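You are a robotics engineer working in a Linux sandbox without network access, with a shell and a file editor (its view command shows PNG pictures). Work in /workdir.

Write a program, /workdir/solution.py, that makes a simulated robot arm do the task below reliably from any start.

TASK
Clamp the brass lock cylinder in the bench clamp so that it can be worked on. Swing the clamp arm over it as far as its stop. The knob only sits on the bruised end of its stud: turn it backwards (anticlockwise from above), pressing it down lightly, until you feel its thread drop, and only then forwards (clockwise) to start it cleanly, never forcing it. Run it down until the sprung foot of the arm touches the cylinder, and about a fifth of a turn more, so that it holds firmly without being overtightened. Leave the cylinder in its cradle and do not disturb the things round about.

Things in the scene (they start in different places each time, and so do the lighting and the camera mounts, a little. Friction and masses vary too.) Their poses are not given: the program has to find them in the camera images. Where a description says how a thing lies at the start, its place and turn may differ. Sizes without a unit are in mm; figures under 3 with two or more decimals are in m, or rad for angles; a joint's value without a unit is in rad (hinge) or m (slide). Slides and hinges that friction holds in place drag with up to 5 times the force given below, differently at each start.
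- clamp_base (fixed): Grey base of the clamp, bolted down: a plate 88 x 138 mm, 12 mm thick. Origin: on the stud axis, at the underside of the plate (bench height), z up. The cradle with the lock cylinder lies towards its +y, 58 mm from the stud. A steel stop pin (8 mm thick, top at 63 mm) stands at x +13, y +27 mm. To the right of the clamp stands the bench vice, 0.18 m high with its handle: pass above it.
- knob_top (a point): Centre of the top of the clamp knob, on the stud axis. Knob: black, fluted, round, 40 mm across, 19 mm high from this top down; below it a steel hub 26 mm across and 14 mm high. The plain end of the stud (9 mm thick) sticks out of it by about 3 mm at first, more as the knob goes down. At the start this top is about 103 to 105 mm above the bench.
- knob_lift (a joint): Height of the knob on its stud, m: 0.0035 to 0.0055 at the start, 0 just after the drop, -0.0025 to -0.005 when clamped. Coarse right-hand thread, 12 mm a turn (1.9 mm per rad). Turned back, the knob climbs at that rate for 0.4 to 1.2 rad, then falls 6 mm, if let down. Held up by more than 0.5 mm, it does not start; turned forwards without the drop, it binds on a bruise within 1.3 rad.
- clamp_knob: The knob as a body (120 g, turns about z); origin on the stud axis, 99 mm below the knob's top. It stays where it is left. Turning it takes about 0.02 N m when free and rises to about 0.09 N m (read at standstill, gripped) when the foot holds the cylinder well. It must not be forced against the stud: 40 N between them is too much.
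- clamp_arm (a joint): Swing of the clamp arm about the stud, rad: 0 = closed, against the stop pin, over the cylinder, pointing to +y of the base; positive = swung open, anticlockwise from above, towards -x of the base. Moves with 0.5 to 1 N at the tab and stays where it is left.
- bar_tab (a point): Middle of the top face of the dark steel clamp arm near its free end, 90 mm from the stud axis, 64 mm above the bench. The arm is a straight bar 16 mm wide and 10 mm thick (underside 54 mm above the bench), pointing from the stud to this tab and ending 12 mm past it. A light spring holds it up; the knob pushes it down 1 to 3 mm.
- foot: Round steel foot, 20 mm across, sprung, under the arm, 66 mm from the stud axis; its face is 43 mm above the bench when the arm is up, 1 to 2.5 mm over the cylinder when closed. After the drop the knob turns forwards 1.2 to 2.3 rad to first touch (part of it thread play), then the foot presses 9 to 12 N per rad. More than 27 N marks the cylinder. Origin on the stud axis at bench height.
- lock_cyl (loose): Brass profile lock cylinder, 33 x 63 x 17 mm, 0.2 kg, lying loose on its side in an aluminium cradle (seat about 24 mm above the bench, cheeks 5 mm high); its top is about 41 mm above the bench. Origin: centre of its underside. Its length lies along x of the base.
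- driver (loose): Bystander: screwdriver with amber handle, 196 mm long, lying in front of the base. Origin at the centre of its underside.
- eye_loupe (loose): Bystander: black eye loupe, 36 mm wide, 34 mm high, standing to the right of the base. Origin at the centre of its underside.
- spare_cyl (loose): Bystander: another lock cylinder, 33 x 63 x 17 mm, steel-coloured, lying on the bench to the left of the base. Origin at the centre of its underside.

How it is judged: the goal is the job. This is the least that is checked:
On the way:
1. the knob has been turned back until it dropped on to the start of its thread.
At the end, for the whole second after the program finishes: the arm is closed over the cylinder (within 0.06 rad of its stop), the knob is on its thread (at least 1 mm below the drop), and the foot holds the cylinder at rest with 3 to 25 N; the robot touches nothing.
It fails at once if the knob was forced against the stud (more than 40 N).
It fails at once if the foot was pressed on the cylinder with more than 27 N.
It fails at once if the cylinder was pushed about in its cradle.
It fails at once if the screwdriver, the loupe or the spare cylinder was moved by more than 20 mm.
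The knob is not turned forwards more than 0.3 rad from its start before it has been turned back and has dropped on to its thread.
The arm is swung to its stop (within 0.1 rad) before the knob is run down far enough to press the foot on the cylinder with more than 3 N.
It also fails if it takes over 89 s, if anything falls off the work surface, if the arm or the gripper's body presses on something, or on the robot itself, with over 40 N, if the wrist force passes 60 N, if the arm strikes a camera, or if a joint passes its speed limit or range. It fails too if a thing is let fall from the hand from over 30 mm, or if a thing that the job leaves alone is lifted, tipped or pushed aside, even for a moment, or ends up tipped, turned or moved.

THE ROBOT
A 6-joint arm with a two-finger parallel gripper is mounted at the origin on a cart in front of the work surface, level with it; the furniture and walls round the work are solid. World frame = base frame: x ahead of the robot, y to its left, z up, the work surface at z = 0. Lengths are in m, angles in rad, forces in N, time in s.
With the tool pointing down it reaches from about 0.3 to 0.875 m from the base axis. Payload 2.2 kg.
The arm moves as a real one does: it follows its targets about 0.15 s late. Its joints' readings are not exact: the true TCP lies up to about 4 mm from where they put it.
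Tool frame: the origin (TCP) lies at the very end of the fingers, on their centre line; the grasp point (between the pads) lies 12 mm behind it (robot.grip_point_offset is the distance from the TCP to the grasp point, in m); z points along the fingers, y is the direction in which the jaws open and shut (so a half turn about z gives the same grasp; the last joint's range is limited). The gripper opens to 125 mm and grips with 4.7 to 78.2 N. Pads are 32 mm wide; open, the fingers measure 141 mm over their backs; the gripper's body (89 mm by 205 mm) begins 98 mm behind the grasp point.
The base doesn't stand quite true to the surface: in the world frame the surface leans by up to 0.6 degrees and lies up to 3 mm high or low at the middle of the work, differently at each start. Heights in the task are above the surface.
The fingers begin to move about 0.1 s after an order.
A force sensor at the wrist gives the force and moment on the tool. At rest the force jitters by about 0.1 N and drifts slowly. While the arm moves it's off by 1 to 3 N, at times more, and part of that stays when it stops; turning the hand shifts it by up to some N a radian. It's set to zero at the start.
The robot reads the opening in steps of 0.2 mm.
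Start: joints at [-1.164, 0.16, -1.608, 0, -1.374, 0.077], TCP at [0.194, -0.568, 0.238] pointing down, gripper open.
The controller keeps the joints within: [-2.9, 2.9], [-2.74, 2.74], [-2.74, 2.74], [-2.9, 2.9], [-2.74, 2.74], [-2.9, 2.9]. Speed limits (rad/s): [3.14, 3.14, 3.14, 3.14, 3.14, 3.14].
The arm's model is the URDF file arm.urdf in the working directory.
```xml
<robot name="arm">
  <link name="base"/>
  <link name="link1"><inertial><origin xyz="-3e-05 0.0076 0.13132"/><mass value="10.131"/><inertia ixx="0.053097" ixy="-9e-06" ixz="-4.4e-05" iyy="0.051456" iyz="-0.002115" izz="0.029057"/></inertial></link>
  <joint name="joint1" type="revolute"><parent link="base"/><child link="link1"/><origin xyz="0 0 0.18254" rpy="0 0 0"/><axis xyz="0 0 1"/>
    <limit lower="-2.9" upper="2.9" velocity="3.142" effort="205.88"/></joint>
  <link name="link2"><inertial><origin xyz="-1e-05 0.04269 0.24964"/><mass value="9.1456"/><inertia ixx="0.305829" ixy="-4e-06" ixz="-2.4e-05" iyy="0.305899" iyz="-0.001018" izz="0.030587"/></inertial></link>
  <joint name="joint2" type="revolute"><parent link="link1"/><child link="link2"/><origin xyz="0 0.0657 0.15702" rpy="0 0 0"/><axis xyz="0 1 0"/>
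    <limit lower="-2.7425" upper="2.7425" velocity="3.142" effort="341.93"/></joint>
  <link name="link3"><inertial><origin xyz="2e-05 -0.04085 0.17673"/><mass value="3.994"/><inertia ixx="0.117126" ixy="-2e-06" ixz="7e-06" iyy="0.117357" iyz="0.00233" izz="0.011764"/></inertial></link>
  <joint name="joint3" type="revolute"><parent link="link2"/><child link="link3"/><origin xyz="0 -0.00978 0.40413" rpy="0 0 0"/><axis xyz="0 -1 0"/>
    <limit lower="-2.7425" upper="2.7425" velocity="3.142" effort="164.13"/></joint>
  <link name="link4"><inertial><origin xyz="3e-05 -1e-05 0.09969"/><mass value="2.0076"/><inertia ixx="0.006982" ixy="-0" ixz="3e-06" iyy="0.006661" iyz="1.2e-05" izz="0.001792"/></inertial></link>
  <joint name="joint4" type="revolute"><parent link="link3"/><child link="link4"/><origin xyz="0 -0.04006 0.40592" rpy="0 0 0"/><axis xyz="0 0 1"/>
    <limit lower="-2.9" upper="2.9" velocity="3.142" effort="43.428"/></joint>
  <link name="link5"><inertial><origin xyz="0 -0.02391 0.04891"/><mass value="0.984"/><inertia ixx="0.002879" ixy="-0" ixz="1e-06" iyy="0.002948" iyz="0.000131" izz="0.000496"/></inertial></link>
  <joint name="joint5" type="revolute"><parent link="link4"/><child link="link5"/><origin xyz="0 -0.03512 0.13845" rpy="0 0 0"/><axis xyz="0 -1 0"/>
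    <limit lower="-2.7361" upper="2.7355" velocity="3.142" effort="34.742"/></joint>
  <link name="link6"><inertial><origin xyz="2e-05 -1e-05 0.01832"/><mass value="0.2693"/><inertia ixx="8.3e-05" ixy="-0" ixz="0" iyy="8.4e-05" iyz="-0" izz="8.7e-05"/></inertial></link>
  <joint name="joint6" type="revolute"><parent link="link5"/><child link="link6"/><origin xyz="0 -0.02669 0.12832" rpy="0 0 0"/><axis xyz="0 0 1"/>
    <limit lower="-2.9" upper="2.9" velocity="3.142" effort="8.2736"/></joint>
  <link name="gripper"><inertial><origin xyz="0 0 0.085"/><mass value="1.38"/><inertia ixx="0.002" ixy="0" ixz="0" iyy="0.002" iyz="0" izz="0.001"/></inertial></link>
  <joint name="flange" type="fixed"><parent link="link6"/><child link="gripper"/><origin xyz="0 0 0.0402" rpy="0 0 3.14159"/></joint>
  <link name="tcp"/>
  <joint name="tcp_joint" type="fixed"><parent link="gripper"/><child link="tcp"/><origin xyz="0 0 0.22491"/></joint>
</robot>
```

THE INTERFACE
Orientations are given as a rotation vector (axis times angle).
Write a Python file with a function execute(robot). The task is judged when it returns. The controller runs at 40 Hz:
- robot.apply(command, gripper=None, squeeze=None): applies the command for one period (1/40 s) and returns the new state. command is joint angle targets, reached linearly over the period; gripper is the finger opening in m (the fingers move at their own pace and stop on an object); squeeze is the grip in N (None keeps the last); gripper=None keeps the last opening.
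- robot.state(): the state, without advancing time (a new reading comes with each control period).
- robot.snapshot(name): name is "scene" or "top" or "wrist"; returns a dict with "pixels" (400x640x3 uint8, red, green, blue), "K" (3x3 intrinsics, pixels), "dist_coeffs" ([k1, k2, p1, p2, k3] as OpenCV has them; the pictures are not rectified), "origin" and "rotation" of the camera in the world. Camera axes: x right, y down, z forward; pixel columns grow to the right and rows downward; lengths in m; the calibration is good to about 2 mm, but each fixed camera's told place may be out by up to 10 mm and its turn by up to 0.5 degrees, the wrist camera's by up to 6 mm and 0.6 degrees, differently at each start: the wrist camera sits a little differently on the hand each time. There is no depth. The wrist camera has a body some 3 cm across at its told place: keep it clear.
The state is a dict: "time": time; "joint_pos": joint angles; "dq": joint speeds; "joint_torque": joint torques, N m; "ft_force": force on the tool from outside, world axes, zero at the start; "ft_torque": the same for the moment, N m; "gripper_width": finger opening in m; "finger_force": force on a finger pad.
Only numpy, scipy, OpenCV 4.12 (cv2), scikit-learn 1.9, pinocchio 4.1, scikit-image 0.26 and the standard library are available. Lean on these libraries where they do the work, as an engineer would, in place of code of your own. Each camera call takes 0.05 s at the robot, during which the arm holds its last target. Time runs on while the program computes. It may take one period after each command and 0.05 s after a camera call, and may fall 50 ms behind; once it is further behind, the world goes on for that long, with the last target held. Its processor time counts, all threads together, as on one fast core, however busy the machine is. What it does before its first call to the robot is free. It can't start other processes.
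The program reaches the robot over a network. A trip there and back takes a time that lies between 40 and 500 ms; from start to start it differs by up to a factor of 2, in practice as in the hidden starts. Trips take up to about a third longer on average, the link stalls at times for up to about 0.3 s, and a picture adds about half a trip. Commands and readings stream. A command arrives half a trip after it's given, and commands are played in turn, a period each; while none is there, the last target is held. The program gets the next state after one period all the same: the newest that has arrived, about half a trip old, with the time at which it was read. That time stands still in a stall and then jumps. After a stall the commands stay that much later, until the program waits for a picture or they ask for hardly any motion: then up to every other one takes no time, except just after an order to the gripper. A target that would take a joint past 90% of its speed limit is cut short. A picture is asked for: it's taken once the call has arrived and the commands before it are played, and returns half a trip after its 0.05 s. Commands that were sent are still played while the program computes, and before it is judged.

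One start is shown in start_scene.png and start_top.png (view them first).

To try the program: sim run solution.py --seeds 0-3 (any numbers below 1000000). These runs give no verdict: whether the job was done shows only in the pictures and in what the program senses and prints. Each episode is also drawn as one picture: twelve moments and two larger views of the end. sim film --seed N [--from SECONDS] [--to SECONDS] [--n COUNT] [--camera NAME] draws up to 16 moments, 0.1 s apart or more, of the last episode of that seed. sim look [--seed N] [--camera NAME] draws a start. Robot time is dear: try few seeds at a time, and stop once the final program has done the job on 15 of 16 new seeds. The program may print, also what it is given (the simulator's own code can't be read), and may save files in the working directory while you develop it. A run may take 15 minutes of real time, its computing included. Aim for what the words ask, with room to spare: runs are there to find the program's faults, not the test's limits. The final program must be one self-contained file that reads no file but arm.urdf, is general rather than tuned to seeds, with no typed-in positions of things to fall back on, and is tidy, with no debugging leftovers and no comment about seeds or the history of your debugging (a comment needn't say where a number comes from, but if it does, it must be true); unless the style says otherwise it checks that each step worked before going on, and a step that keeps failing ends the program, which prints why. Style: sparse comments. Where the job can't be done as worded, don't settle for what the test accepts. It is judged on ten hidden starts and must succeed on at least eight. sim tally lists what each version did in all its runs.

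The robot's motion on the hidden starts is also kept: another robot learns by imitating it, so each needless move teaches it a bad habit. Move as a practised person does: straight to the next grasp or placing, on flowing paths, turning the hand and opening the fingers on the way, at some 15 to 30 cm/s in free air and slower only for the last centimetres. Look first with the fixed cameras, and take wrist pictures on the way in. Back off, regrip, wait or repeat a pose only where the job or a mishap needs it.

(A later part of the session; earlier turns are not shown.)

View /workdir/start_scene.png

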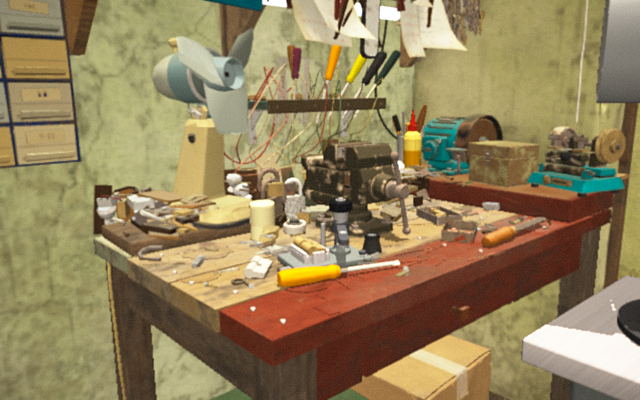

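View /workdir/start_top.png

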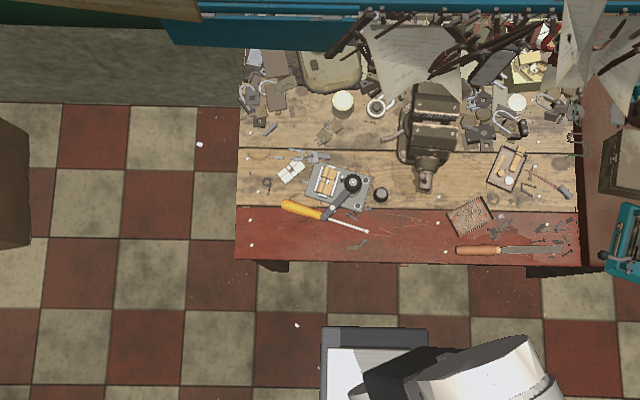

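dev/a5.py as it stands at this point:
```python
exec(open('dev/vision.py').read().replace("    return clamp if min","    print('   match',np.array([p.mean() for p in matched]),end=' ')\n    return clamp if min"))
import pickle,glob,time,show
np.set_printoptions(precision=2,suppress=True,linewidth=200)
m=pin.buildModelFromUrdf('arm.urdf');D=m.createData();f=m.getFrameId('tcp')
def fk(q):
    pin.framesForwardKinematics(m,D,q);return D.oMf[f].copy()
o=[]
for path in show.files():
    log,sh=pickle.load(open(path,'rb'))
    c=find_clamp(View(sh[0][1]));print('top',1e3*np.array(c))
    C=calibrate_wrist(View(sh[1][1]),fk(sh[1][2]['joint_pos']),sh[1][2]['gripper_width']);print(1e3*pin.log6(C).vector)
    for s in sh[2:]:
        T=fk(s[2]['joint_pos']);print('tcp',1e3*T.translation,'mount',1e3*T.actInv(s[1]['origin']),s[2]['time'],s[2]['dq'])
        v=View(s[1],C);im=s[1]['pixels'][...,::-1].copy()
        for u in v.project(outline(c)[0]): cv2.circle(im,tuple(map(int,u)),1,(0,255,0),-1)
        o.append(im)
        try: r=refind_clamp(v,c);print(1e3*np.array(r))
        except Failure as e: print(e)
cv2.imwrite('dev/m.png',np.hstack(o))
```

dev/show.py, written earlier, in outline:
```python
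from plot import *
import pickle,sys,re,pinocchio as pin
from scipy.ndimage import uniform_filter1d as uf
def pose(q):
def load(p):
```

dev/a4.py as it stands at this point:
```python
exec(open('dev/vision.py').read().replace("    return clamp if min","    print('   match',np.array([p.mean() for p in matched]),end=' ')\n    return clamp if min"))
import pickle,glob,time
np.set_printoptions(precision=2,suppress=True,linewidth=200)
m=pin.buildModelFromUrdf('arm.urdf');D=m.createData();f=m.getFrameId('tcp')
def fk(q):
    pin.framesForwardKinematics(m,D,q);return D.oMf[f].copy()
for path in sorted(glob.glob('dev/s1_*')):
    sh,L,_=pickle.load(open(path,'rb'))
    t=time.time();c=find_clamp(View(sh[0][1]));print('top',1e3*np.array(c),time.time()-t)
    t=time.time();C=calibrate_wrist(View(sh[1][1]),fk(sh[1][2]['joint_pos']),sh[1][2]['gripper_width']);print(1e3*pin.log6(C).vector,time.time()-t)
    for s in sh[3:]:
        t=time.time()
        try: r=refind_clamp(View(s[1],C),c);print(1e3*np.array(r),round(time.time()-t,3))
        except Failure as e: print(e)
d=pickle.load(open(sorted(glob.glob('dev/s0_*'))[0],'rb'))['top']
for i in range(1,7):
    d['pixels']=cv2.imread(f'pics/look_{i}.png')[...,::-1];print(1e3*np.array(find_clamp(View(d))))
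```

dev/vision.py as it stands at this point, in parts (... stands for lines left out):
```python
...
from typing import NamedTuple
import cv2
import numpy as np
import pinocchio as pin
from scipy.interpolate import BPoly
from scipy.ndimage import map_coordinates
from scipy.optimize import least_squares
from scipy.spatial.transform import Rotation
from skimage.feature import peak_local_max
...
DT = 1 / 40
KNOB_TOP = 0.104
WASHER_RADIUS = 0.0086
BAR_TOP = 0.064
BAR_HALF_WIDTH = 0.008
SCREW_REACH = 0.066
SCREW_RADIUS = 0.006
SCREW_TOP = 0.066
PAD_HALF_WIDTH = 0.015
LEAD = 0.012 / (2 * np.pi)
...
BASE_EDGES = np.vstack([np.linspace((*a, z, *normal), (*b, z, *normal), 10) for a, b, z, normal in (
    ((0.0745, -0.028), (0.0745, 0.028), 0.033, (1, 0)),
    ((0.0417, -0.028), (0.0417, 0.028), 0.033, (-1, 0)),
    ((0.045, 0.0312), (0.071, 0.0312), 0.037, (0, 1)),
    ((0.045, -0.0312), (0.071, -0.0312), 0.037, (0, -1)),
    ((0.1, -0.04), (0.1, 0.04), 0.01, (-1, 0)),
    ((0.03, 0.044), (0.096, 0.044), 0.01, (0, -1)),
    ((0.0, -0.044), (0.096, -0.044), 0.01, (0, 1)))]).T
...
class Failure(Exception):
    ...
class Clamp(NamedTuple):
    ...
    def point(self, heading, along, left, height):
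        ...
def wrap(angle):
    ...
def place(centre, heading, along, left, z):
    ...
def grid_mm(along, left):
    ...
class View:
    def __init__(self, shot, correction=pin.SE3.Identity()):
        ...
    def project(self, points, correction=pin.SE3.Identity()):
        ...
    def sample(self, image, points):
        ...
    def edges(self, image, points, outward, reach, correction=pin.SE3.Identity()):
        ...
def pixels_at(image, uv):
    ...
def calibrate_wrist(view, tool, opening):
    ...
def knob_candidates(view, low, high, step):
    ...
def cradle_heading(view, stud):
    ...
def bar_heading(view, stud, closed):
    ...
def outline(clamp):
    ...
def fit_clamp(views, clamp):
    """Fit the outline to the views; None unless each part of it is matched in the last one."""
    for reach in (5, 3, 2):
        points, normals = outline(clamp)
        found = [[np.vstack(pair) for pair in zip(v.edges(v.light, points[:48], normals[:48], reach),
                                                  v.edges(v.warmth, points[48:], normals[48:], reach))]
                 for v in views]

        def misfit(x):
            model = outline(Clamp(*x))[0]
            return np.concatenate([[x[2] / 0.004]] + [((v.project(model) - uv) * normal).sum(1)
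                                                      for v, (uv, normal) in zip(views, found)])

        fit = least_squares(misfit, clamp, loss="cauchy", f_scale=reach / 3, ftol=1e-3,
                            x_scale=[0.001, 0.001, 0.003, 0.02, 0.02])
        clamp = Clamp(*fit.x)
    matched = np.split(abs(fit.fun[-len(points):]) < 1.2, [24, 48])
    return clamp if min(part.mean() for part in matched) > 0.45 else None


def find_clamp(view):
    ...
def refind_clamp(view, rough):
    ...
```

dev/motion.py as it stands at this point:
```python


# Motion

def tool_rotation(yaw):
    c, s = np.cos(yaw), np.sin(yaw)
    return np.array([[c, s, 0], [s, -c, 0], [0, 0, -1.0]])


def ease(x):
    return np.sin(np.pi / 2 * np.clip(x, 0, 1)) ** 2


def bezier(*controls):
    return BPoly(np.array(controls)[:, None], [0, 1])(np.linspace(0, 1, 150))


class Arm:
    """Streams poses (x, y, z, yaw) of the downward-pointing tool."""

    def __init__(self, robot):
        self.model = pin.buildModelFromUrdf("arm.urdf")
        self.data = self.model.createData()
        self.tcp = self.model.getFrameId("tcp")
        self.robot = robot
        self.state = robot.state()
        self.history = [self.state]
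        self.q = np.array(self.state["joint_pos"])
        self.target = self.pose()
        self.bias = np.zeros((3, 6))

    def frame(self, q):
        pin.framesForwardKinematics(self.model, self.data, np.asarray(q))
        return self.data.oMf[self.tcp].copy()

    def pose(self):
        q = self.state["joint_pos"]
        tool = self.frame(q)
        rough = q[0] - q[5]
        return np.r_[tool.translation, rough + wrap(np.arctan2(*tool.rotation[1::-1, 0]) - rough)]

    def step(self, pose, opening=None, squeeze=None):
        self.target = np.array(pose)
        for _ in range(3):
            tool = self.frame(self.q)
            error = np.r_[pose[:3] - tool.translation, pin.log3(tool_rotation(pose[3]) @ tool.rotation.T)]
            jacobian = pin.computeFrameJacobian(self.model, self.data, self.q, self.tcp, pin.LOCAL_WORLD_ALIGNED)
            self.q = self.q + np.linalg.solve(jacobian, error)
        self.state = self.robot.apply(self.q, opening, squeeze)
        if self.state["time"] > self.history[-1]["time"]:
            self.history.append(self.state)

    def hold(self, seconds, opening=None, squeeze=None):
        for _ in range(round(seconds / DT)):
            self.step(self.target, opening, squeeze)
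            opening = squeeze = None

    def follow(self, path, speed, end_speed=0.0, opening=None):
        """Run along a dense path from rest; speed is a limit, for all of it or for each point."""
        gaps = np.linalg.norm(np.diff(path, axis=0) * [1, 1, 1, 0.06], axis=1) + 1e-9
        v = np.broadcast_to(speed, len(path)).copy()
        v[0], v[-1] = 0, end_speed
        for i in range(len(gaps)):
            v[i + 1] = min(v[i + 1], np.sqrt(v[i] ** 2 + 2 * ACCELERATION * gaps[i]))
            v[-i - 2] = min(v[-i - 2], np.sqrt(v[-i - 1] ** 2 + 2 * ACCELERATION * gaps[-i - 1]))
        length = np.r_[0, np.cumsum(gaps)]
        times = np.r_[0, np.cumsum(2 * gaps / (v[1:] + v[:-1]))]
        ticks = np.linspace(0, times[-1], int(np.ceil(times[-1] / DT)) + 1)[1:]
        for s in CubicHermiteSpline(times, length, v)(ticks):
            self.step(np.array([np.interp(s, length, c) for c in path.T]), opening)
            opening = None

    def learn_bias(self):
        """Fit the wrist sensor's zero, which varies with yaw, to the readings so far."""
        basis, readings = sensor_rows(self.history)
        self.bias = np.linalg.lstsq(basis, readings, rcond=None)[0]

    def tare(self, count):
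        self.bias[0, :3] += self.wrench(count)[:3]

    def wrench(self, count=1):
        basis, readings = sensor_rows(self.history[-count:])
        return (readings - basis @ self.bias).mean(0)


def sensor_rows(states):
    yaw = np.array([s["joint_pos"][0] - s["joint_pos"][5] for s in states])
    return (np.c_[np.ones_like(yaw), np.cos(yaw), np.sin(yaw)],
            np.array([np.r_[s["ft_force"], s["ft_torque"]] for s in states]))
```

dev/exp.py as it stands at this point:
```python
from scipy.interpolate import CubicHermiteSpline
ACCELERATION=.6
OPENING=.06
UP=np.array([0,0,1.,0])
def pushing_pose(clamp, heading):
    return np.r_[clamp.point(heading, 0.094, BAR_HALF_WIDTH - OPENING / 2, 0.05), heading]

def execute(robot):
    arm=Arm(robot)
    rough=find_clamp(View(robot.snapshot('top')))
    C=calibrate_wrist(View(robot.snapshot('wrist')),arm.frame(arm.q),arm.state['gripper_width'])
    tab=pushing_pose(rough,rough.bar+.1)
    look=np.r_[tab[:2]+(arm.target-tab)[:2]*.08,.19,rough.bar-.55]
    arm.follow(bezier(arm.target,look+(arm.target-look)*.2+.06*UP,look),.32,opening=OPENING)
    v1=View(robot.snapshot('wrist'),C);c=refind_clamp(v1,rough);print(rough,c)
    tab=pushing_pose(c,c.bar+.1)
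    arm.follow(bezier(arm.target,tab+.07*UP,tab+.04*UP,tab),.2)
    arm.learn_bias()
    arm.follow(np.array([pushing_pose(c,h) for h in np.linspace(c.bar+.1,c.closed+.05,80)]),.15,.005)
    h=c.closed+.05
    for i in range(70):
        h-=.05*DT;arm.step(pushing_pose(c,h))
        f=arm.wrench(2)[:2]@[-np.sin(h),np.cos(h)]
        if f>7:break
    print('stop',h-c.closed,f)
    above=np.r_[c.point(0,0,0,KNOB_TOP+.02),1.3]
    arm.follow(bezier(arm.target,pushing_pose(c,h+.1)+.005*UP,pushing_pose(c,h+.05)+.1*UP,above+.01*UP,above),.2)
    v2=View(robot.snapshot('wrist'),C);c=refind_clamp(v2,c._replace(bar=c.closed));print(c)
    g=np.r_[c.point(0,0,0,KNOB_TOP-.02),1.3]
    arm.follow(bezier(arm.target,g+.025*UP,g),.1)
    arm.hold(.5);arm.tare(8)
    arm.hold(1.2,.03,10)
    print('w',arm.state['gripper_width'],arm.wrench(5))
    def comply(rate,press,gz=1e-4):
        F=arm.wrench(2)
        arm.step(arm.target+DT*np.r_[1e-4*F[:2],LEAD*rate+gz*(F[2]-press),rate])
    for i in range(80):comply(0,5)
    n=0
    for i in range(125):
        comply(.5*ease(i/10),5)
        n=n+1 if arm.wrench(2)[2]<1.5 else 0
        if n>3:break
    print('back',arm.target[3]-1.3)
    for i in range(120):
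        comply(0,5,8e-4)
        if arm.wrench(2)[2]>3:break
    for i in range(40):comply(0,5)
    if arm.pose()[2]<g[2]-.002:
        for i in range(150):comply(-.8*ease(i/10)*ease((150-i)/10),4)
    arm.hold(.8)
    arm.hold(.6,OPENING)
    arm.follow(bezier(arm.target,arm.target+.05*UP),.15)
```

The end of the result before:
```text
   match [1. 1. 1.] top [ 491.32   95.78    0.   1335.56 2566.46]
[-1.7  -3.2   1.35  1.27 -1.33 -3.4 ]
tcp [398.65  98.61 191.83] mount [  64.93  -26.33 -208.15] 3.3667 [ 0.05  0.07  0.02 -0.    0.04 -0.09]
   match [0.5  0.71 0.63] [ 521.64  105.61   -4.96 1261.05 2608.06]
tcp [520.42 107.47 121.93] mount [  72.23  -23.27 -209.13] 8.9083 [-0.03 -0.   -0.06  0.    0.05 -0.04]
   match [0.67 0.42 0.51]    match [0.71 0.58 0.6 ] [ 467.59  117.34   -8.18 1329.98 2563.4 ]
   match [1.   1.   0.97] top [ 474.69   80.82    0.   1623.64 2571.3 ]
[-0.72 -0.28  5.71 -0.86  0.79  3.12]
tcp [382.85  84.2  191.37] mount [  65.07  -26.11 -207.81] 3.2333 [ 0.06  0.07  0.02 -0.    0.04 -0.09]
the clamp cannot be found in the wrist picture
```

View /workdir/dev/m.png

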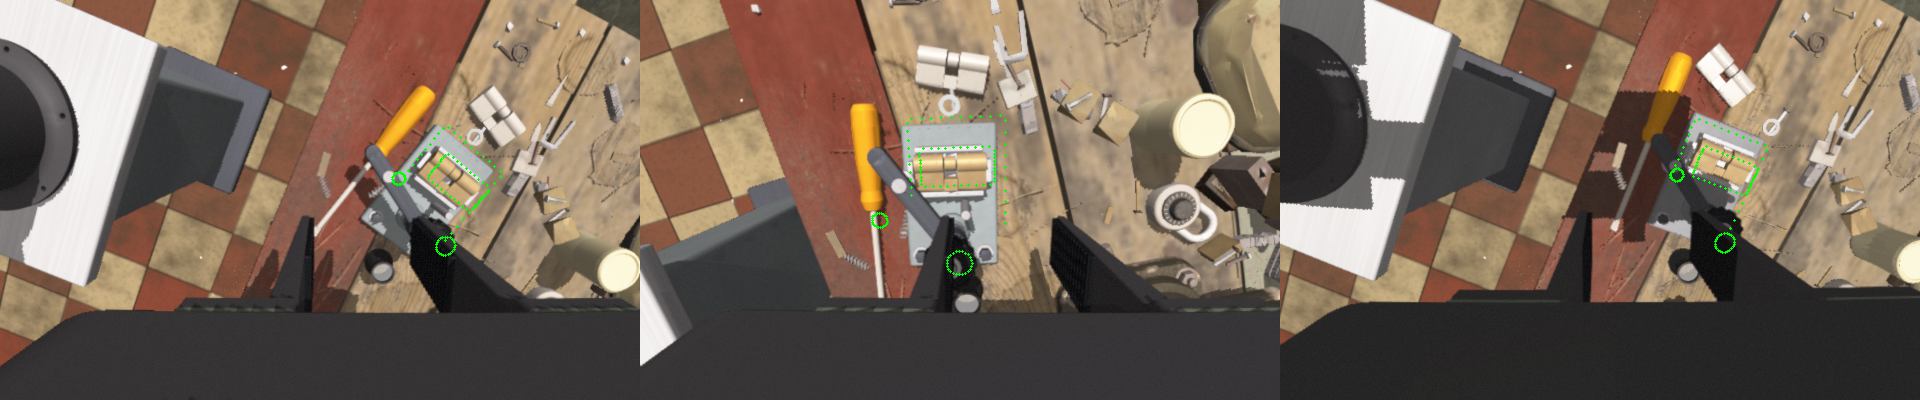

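```bash
cd /workdir; python3 - <<'E'
def sub(f,a,b):
    s=open(f).read();assert a in s,a;open(f,'w').write(s.replace(a,b))
sub('dev/vision.py','''    matched = np.split(abs(fit.fun[-len(points):]) < 1.2, [24, 48])
    return clamp if min(part.mean() for part in matched) > 0.45 else None''','''    matched = [part.mean() for part in np.split(abs(fit.fun[-len(points):]) < 1.0, [24, 48])]
    return clamp if min(matched) > 0.55 and np.mean(matched) > 0.75 else None''')
sub('dev/motion.py','''        v = np.broadcast_to(speed, len(path)).copy()
''','''        v = np.minimum(speed, np.r_[0, TURN_LIMIT * gaps / (abs(np.diff(path[:, 3])) + 1e-9)])
''')
sub('dev/motion.py','''for c in path.T]), opening)
            opening = None
''','''for c in path.T]), opening)
            opening = None
            if np.linalg.norm(self.wrench(2)[:3]) > 25:
                raise Failure("the hand ran into something")
''')
sub('dev/exp.py','''    look=np.r_[tab[:2]+(arm.target-tab)[:2]*.08,.19,rough.bar-.55]
''','''    back=(arm.target-tab)[:2];xy=tab[:2]+.1*back/np.linalg.norm(back)
    look=np.r_[xy,.2,np.arctan2(rough.y-xy[1],rough.x-xy[0])+1.3]
''')
sub('dev/exp.py','ACCELERATION=.6','ACCELERATION=.6;TURN_LIMIT=1.8')
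E
sed -i 's/np.array(\[p.mean() for p in matched\])/np.array(matched)/' dev/a4.py dev/a5.py
cat dev/vision.py dev/motion.py dev/exp.py dev/rec.py > dev/p2.py; sim run dev/p2.py --seeds 2-3 | tee dev/out.txt; python3 dev/show.py; python3 dev/a5.py
```

View /workdir/dev/p.png

View /workdir/dev/m.png

```text
seed 2: ran (24.86 s, 0.08 s of it while the program computed)
  peaks (forces smoothed over 0.04 s; joint_speed as a share of its limit): {'wrist_N': 10.95, 'joint_speed': 0.41}
  printed:
    Clamp(x=np.float64(0.49132482542242606), y=np.float64(0.09577663431248078), z=0, closed=np.float64(1.3355621977387027), bar=np.float64(2.566463660014084)) Clamp(x=np.float64(0.48146606079101134), y=np.float64(0.09453551784044785), z=np.float64(-0.002922827802090362), closed=np.float64(1.3509967802513203), bar=np.float64(2.578217417562149))
    stop -0.03749999999999809 1.199818954857046
    Clamp(x=np.float64(0.4823316974192601), y=np.float64(0.09303320091361385), z=np.float64(-0.004376268663280265), closed=np.float64(1.3400396626848898), bar=np.float64(1.3416498792317764))
    w 0.039721 [ 0.40904122 -0.10600285  1.04568593 -0.01968052 -0.04632592 -0.0065399 ]
    back 0.9562500000000014
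    LOG dev/logs/r_1799218521255.pk
seed 3: ran (23.86 s, 0.07 s of it while the program computed)
  peaks (forces smoothed over 0.04 s; joint_speed as a share of its limit): {'wrist_N': 9.26, 'joint_speed': 0.41}
  printed:
    Clamp(x=np.float64(0.47468944808110897), y=np.float64(0.08081586132375053), z=0, closed=np.float64(1.6236373459424822), bar=np.float64(2.571303705370065)) Clamp(x=np.float64(0.470367199926562), y=np.float64(0.08867970191005571), z=np.float64(-0.007090274323925841), closed=np.float64(1.639352602386612), bar=np.float64(2.578043701306575))
    stop -0.03749999999999809 1.619529665944073
    Clamp(x=np.float64(0.47118357415210693), y=np.float64(0.08816078471702224), z=np.float64(-0.007214548506266405), closed=np.float64(1.6265941979648808), bar=np.float64(1.6268797571967348))
    w 0.039721 [-0.5705464   0.49224832  1.60090137  0.06322999  0.09133919 -0.00639294]
    back 0.668749999999998
    LOG dev/logs/r_1799218518898.pk
seed 2 drawn, picture: /workdir/pics/film_9_2.png
seed 3 drawn, picture: /workdir/pics/film_9_3.png
2 run
   match [1. 1. 1.] top [ 491.32   95.78    0.   1335.56 2566.46]
[-1.7  -3.2   1.35  1.27 -1.33 -3.4 ]
tcp [387.07  60.84 201.8 ] mount [  64.11  -24.83 -208.14] 3.2333 [ 0.07  0.07  0.01 -0.01  0.04 -0.07]
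   match [1.   1.   0.73] [ 481.61   94.53   -2.81 1349.86 2577.73]
tcp [481.41  95.64 122.31] mount [  72.15  -23.91 -208.99] 8.8083 [-0.04 -0.   -0.05  0.    0.04 -0.02]
   match [1.   0.5  0.87]    match [0.33 0.58 0.51]    match [0.29 0.54 0.47] the clamp cannot be found in the wrist picture
   match [1.   1.   0.94] top [ 474.69   80.82    0.   1623.64 2571.3 ]
[-0.72 -0.28  5.71 -0.86  0.79  3.12]
tcp [371.52  45.02 201.45] mount [  64.08  -24.76 -207.93] 3.0833 [ 0.07  0.07  0.01  0.    0.04 -0.08]
   match [1.   0.92 0.69] [ 470.39   88.71   -7.05 1639.32 2578.02]
tcp [469.95  89.93 118.46] mount [  71.48  -25.65 -208.7 ] 8.475 [-0.05 -0.   -0.05  0.    0.04  0.06]
   match [1.   0.46 0.94]    match [0.33 0.42 0.51]    match [0.46 0.58 0.4 ] the clamp cannot be found in the wrist picture
```

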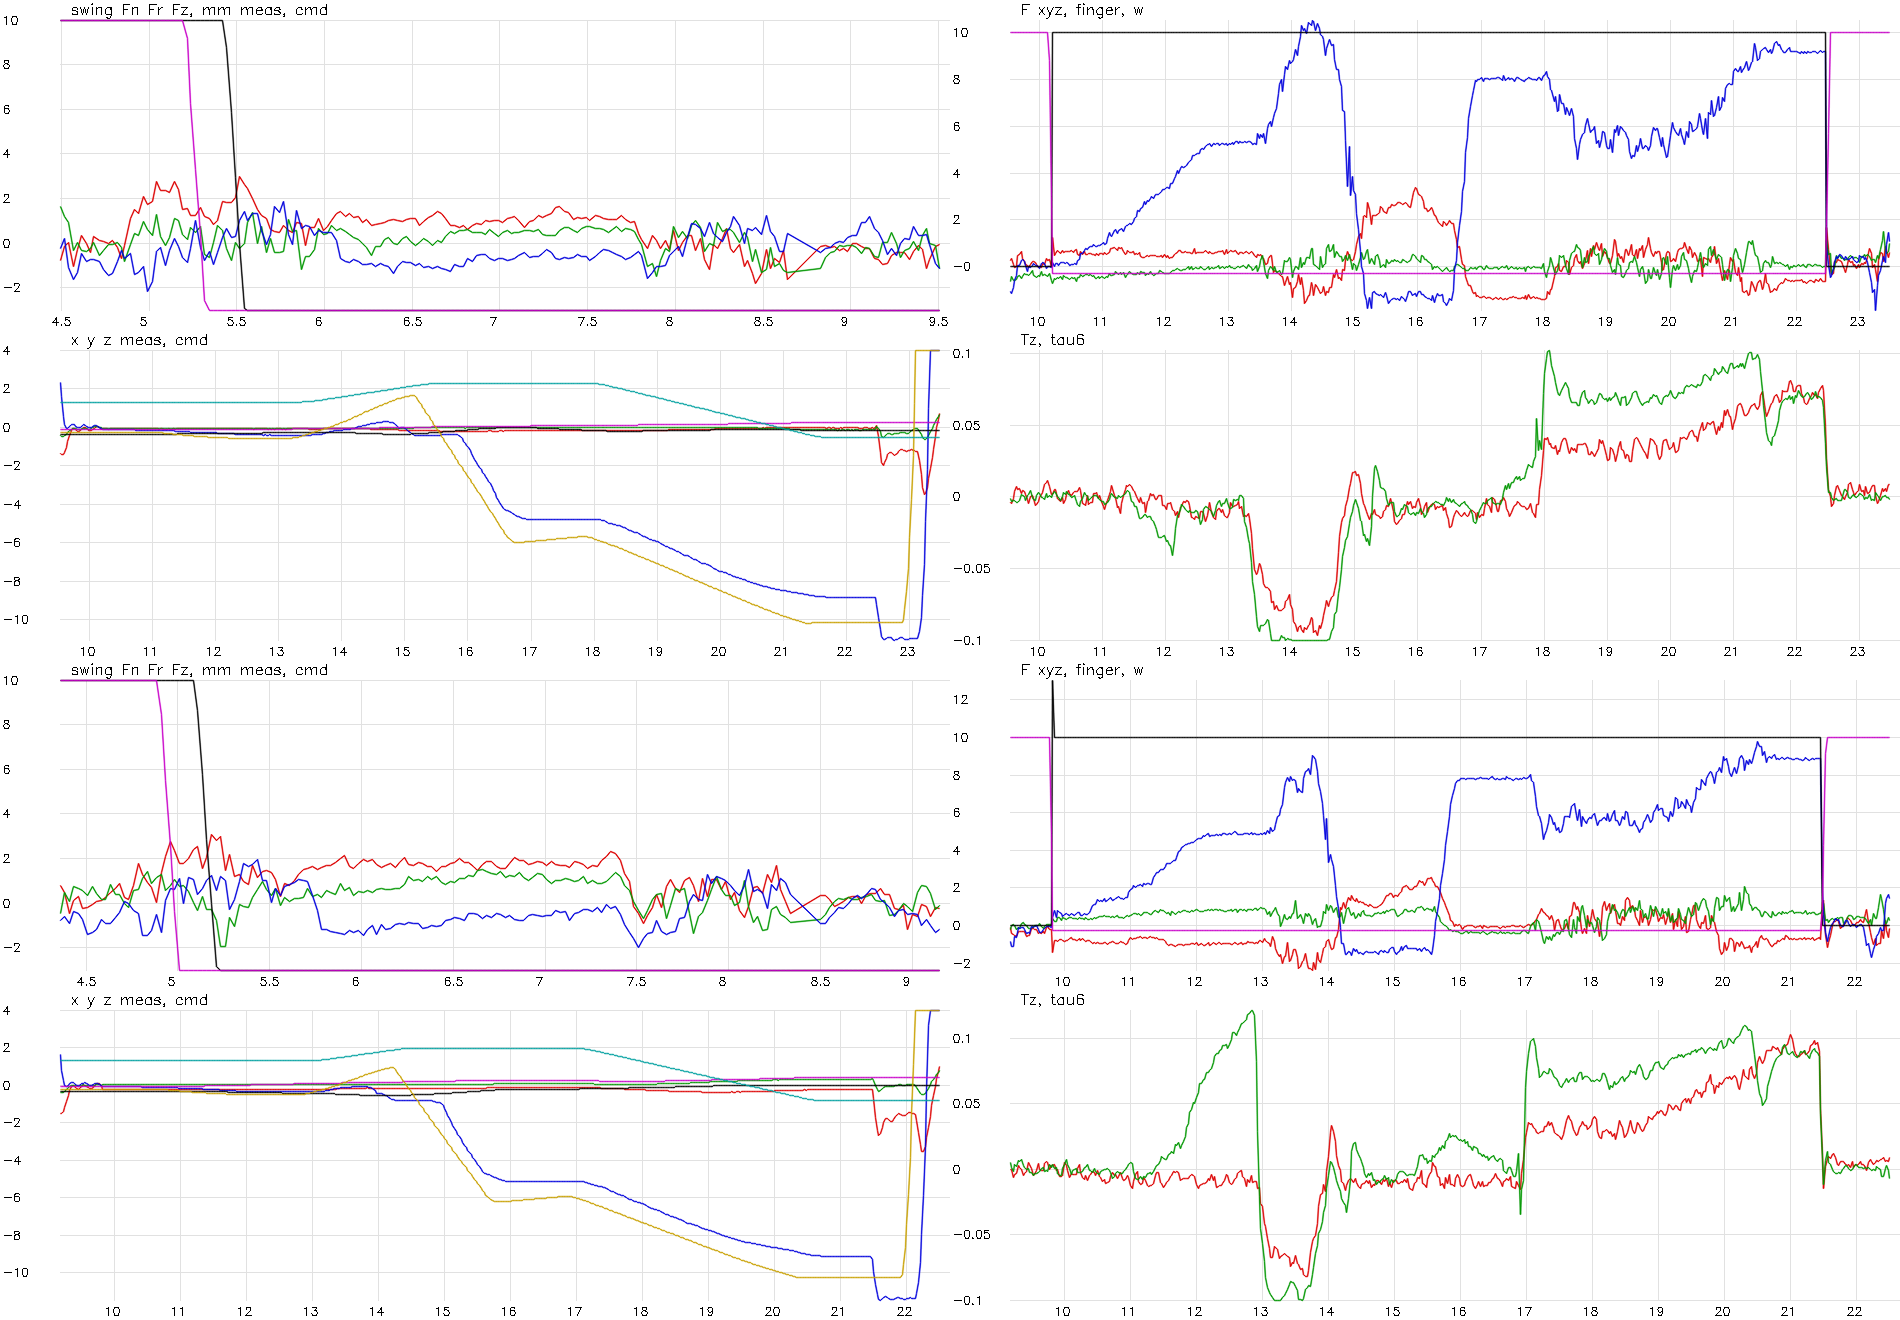

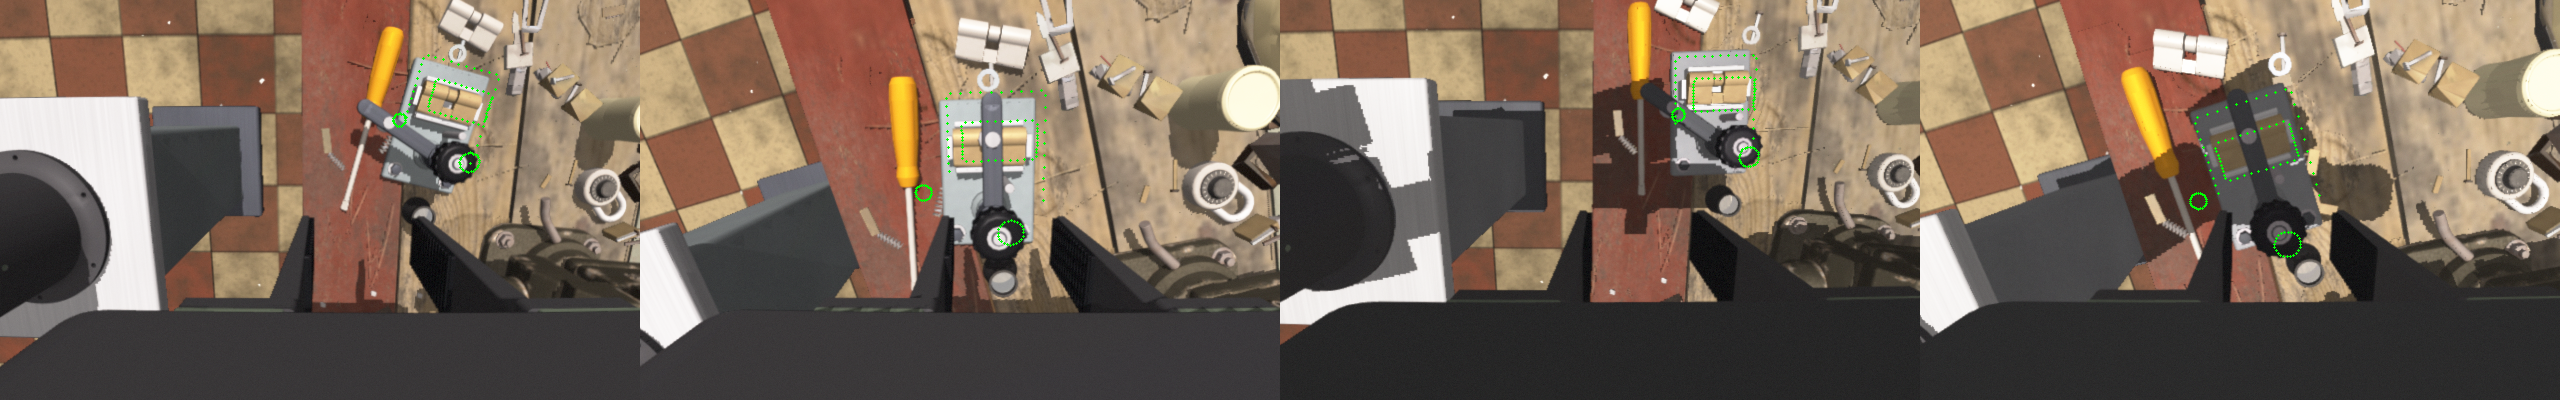

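```bash
cd /workdir; python3 - <<'E'
s=open('dev/exp.py').read()
s=s.replace("c.closed+.05,80)]),.15,.005)\n    h=c.closed+.05","c.closed+.01,80)]),.15,.007)\n    h=c.closed+.01").replace("h-=.05*DT","h-=.07*DT").replace("if f>7","if f>5")
s=s[:s.index("    arm.hold(.5);arm.tare")]+'''    arm.hold(.3);arm.tare(4)
    arm.hold(.5,.03,18)
    def comply(rate,press,gz=2.5e-4,vz=0):
        F=arm.wrench(2)
        arm.step(arm.target+DT*np.r_[1.5e-4*F[:2],vz+LEAD*rate+gz*(F[2]-press),rate])
    for i in range(80):
        comply(0,5,4e-4)
        if arm.wrench(2)[2]>3:break
    n=0
    for i in range(125):
        comply(.6*ease(i/10),5)
        n=n+1 if arm.wrench(2)[2]<1 else 0
        if n>1:break
    drop=arm.pose()[3]
    print('back',drop-1.3,arm.target[3]-1.3)
    for i in range(120):
        comply(0,5,1.2e-3)
        if arm.wrench(2)[2]>2:break
    if arm.pose()[2]<g[2]-.002:
        i=0
        while drop-arm.target[3]<3.15:
            i+=1;comply(-.8*ease(i/10),4 if drop-arm.target[3]<.5 else -1)
    arm.hold(1,.03,45)
    for i in range(280):comply(0,min(22,i*.1))
    for i in range(100):comply(0,0)
    arm.hold(.6,OPENING)
    arm.follow(bezier(arm.target,arm.target+.05*UP),.15)
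'''
open('dev/exp.py','w').write(s)
E
cat > dev/show2.py <<'E'
from show import *
Pn=[]
for p in files():
    d=load(p);t,C,P,W=d['t'],d['C'],d['P'],d['W'];g=np.flatnonzero(d['w']<.045);k0=g[0];a=g[P[g,3].argmax()];b=g[np.argmax(P[g,3]<P[g,3].min()+.01)]
    k=slice(a,b);x=P[a,3]-P[k,3];e=slice(b+30,g[-1])
    Pn+=[('Tz tau6 vs turn',[(x,uf(W[k,5],5)),(x,uf(d['tau'][k,5]-.185,5).clip(0,1))]),('z, Fz vs turn',[(x,1e3*(P[k,2]-P[k0,2])+5),(x,W[k,2]),(x,-1.9*x)]),('z vs Fz',[(W[e,2],1e3*(P[e,2]-P[b,2]))])]
plot(Pn,'dev/m.png',W=640,H=350,cols=3)
E
cat dev/vision.py dev/motion.py dev/exp.py dev/rec.py > dev/p2.py; sim run dev/p2.py --seeds 2-4 | sed 's/np.float64//g'| tee dev/out.txt; python3 dev/show.py 0 2; python3 dev/show2.py
```

View /workdir/dev/p.png

View /workdir/dev/m.png

```text
seed 2: ran (30.29 s, 0.08 s of it while the program computed)
  peaks (forces smoothed over 0.04 s; joint_speed as a share of its limit): {'wrist_N': 20.16, 'joint_speed': 0.41}
  printed:
    Clamp(x=(0.49132482542242606), y=(0.09577663431248078), z=0, closed=(1.3355621977387027), bar=(2.566463660014084)) Clamp(x=(0.48146606079101134), y=(0.09453551784044785), z=(-0.002922827802090362), closed=(1.3509967802513203), bar=(2.578217417562149))
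    stop -0.07574999999999599 5.2102214973775824
    Clamp(x=(0.482302433420564), y=(0.09304915646759923), z=(-0.004366539663116077), closed=(1.3399505451551603), bar=(1.3351602422623763))
    back 0.8208132631471823 0.9524999999999977
    LOG dev/logs/r_1799219079674.pk
seed 3: ran (29.13 s, 0.07 s of it while the program computed)
  peaks (forces smoothed over 0.04 s; joint_speed as a share of its limit): {'wrist_N': 21.82, 'joint_speed': 0.41}
  printed:
    Clamp(x=(0.47468944808110897), y=(0.08081586132375053), z=0, closed=(1.6236373459424822), bar=(2.571303705370065)) Clamp(x=(0.470367199926562), y=(0.08867970191005571), z=(-0.007090274323925841), closed=(1.639352602386612), bar=(2.578043701306575))
    stop -0.06349999999999656 5.042327396106182
    Clamp(x=(0.47120602172866377), y=(0.08813676167429005), z=(-0.007276748476849754), closed=(1.6270683843340776), bar=(1.6274259080040707))
    back 0.5308373780844315 0.6524999999999961
    LOG dev/logs/r_1799219079146.pk
seed 4: ran (30.92 s, 0.07 s of it while the program computed)
  peaks (forces smoothed over 0.04 s; joint_speed as a share of its limit): {'wrist_N': 20.85, 'joint_speed': 0.4}
  printed:
    Clamp(x=(0.488608780452415), y=(0.09769595730624837), z=0, closed=(1.27742887769436), bar=(2.388113781859756)) Clamp(x=(0.4949462536642416), y=(0.09559330683142386), z=(-0.0024932226475468102), closed=(1.308924359191043), bar=(2.419591083778247))
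    stop -0.08274999999999566 5.235269117376686
    Clamp(x=(0.4953036358156959), y=(0.09459327501170024), z=(-0.003236265523532265), closed=(1.2977743147456953), bar=(1.2912812945012193))
    back 1.0904942179618866 1.2225
    LOG dev/logs/r_1799219082755.pk
seed 2 drawn, picture: /workdir/pics/film_12_2.png
seed 3 drawn, picture: /workdir/pics/film_12_3.png
seed 4 drawn, picture: /workdir/pics/film_12_4.png
3 run
```

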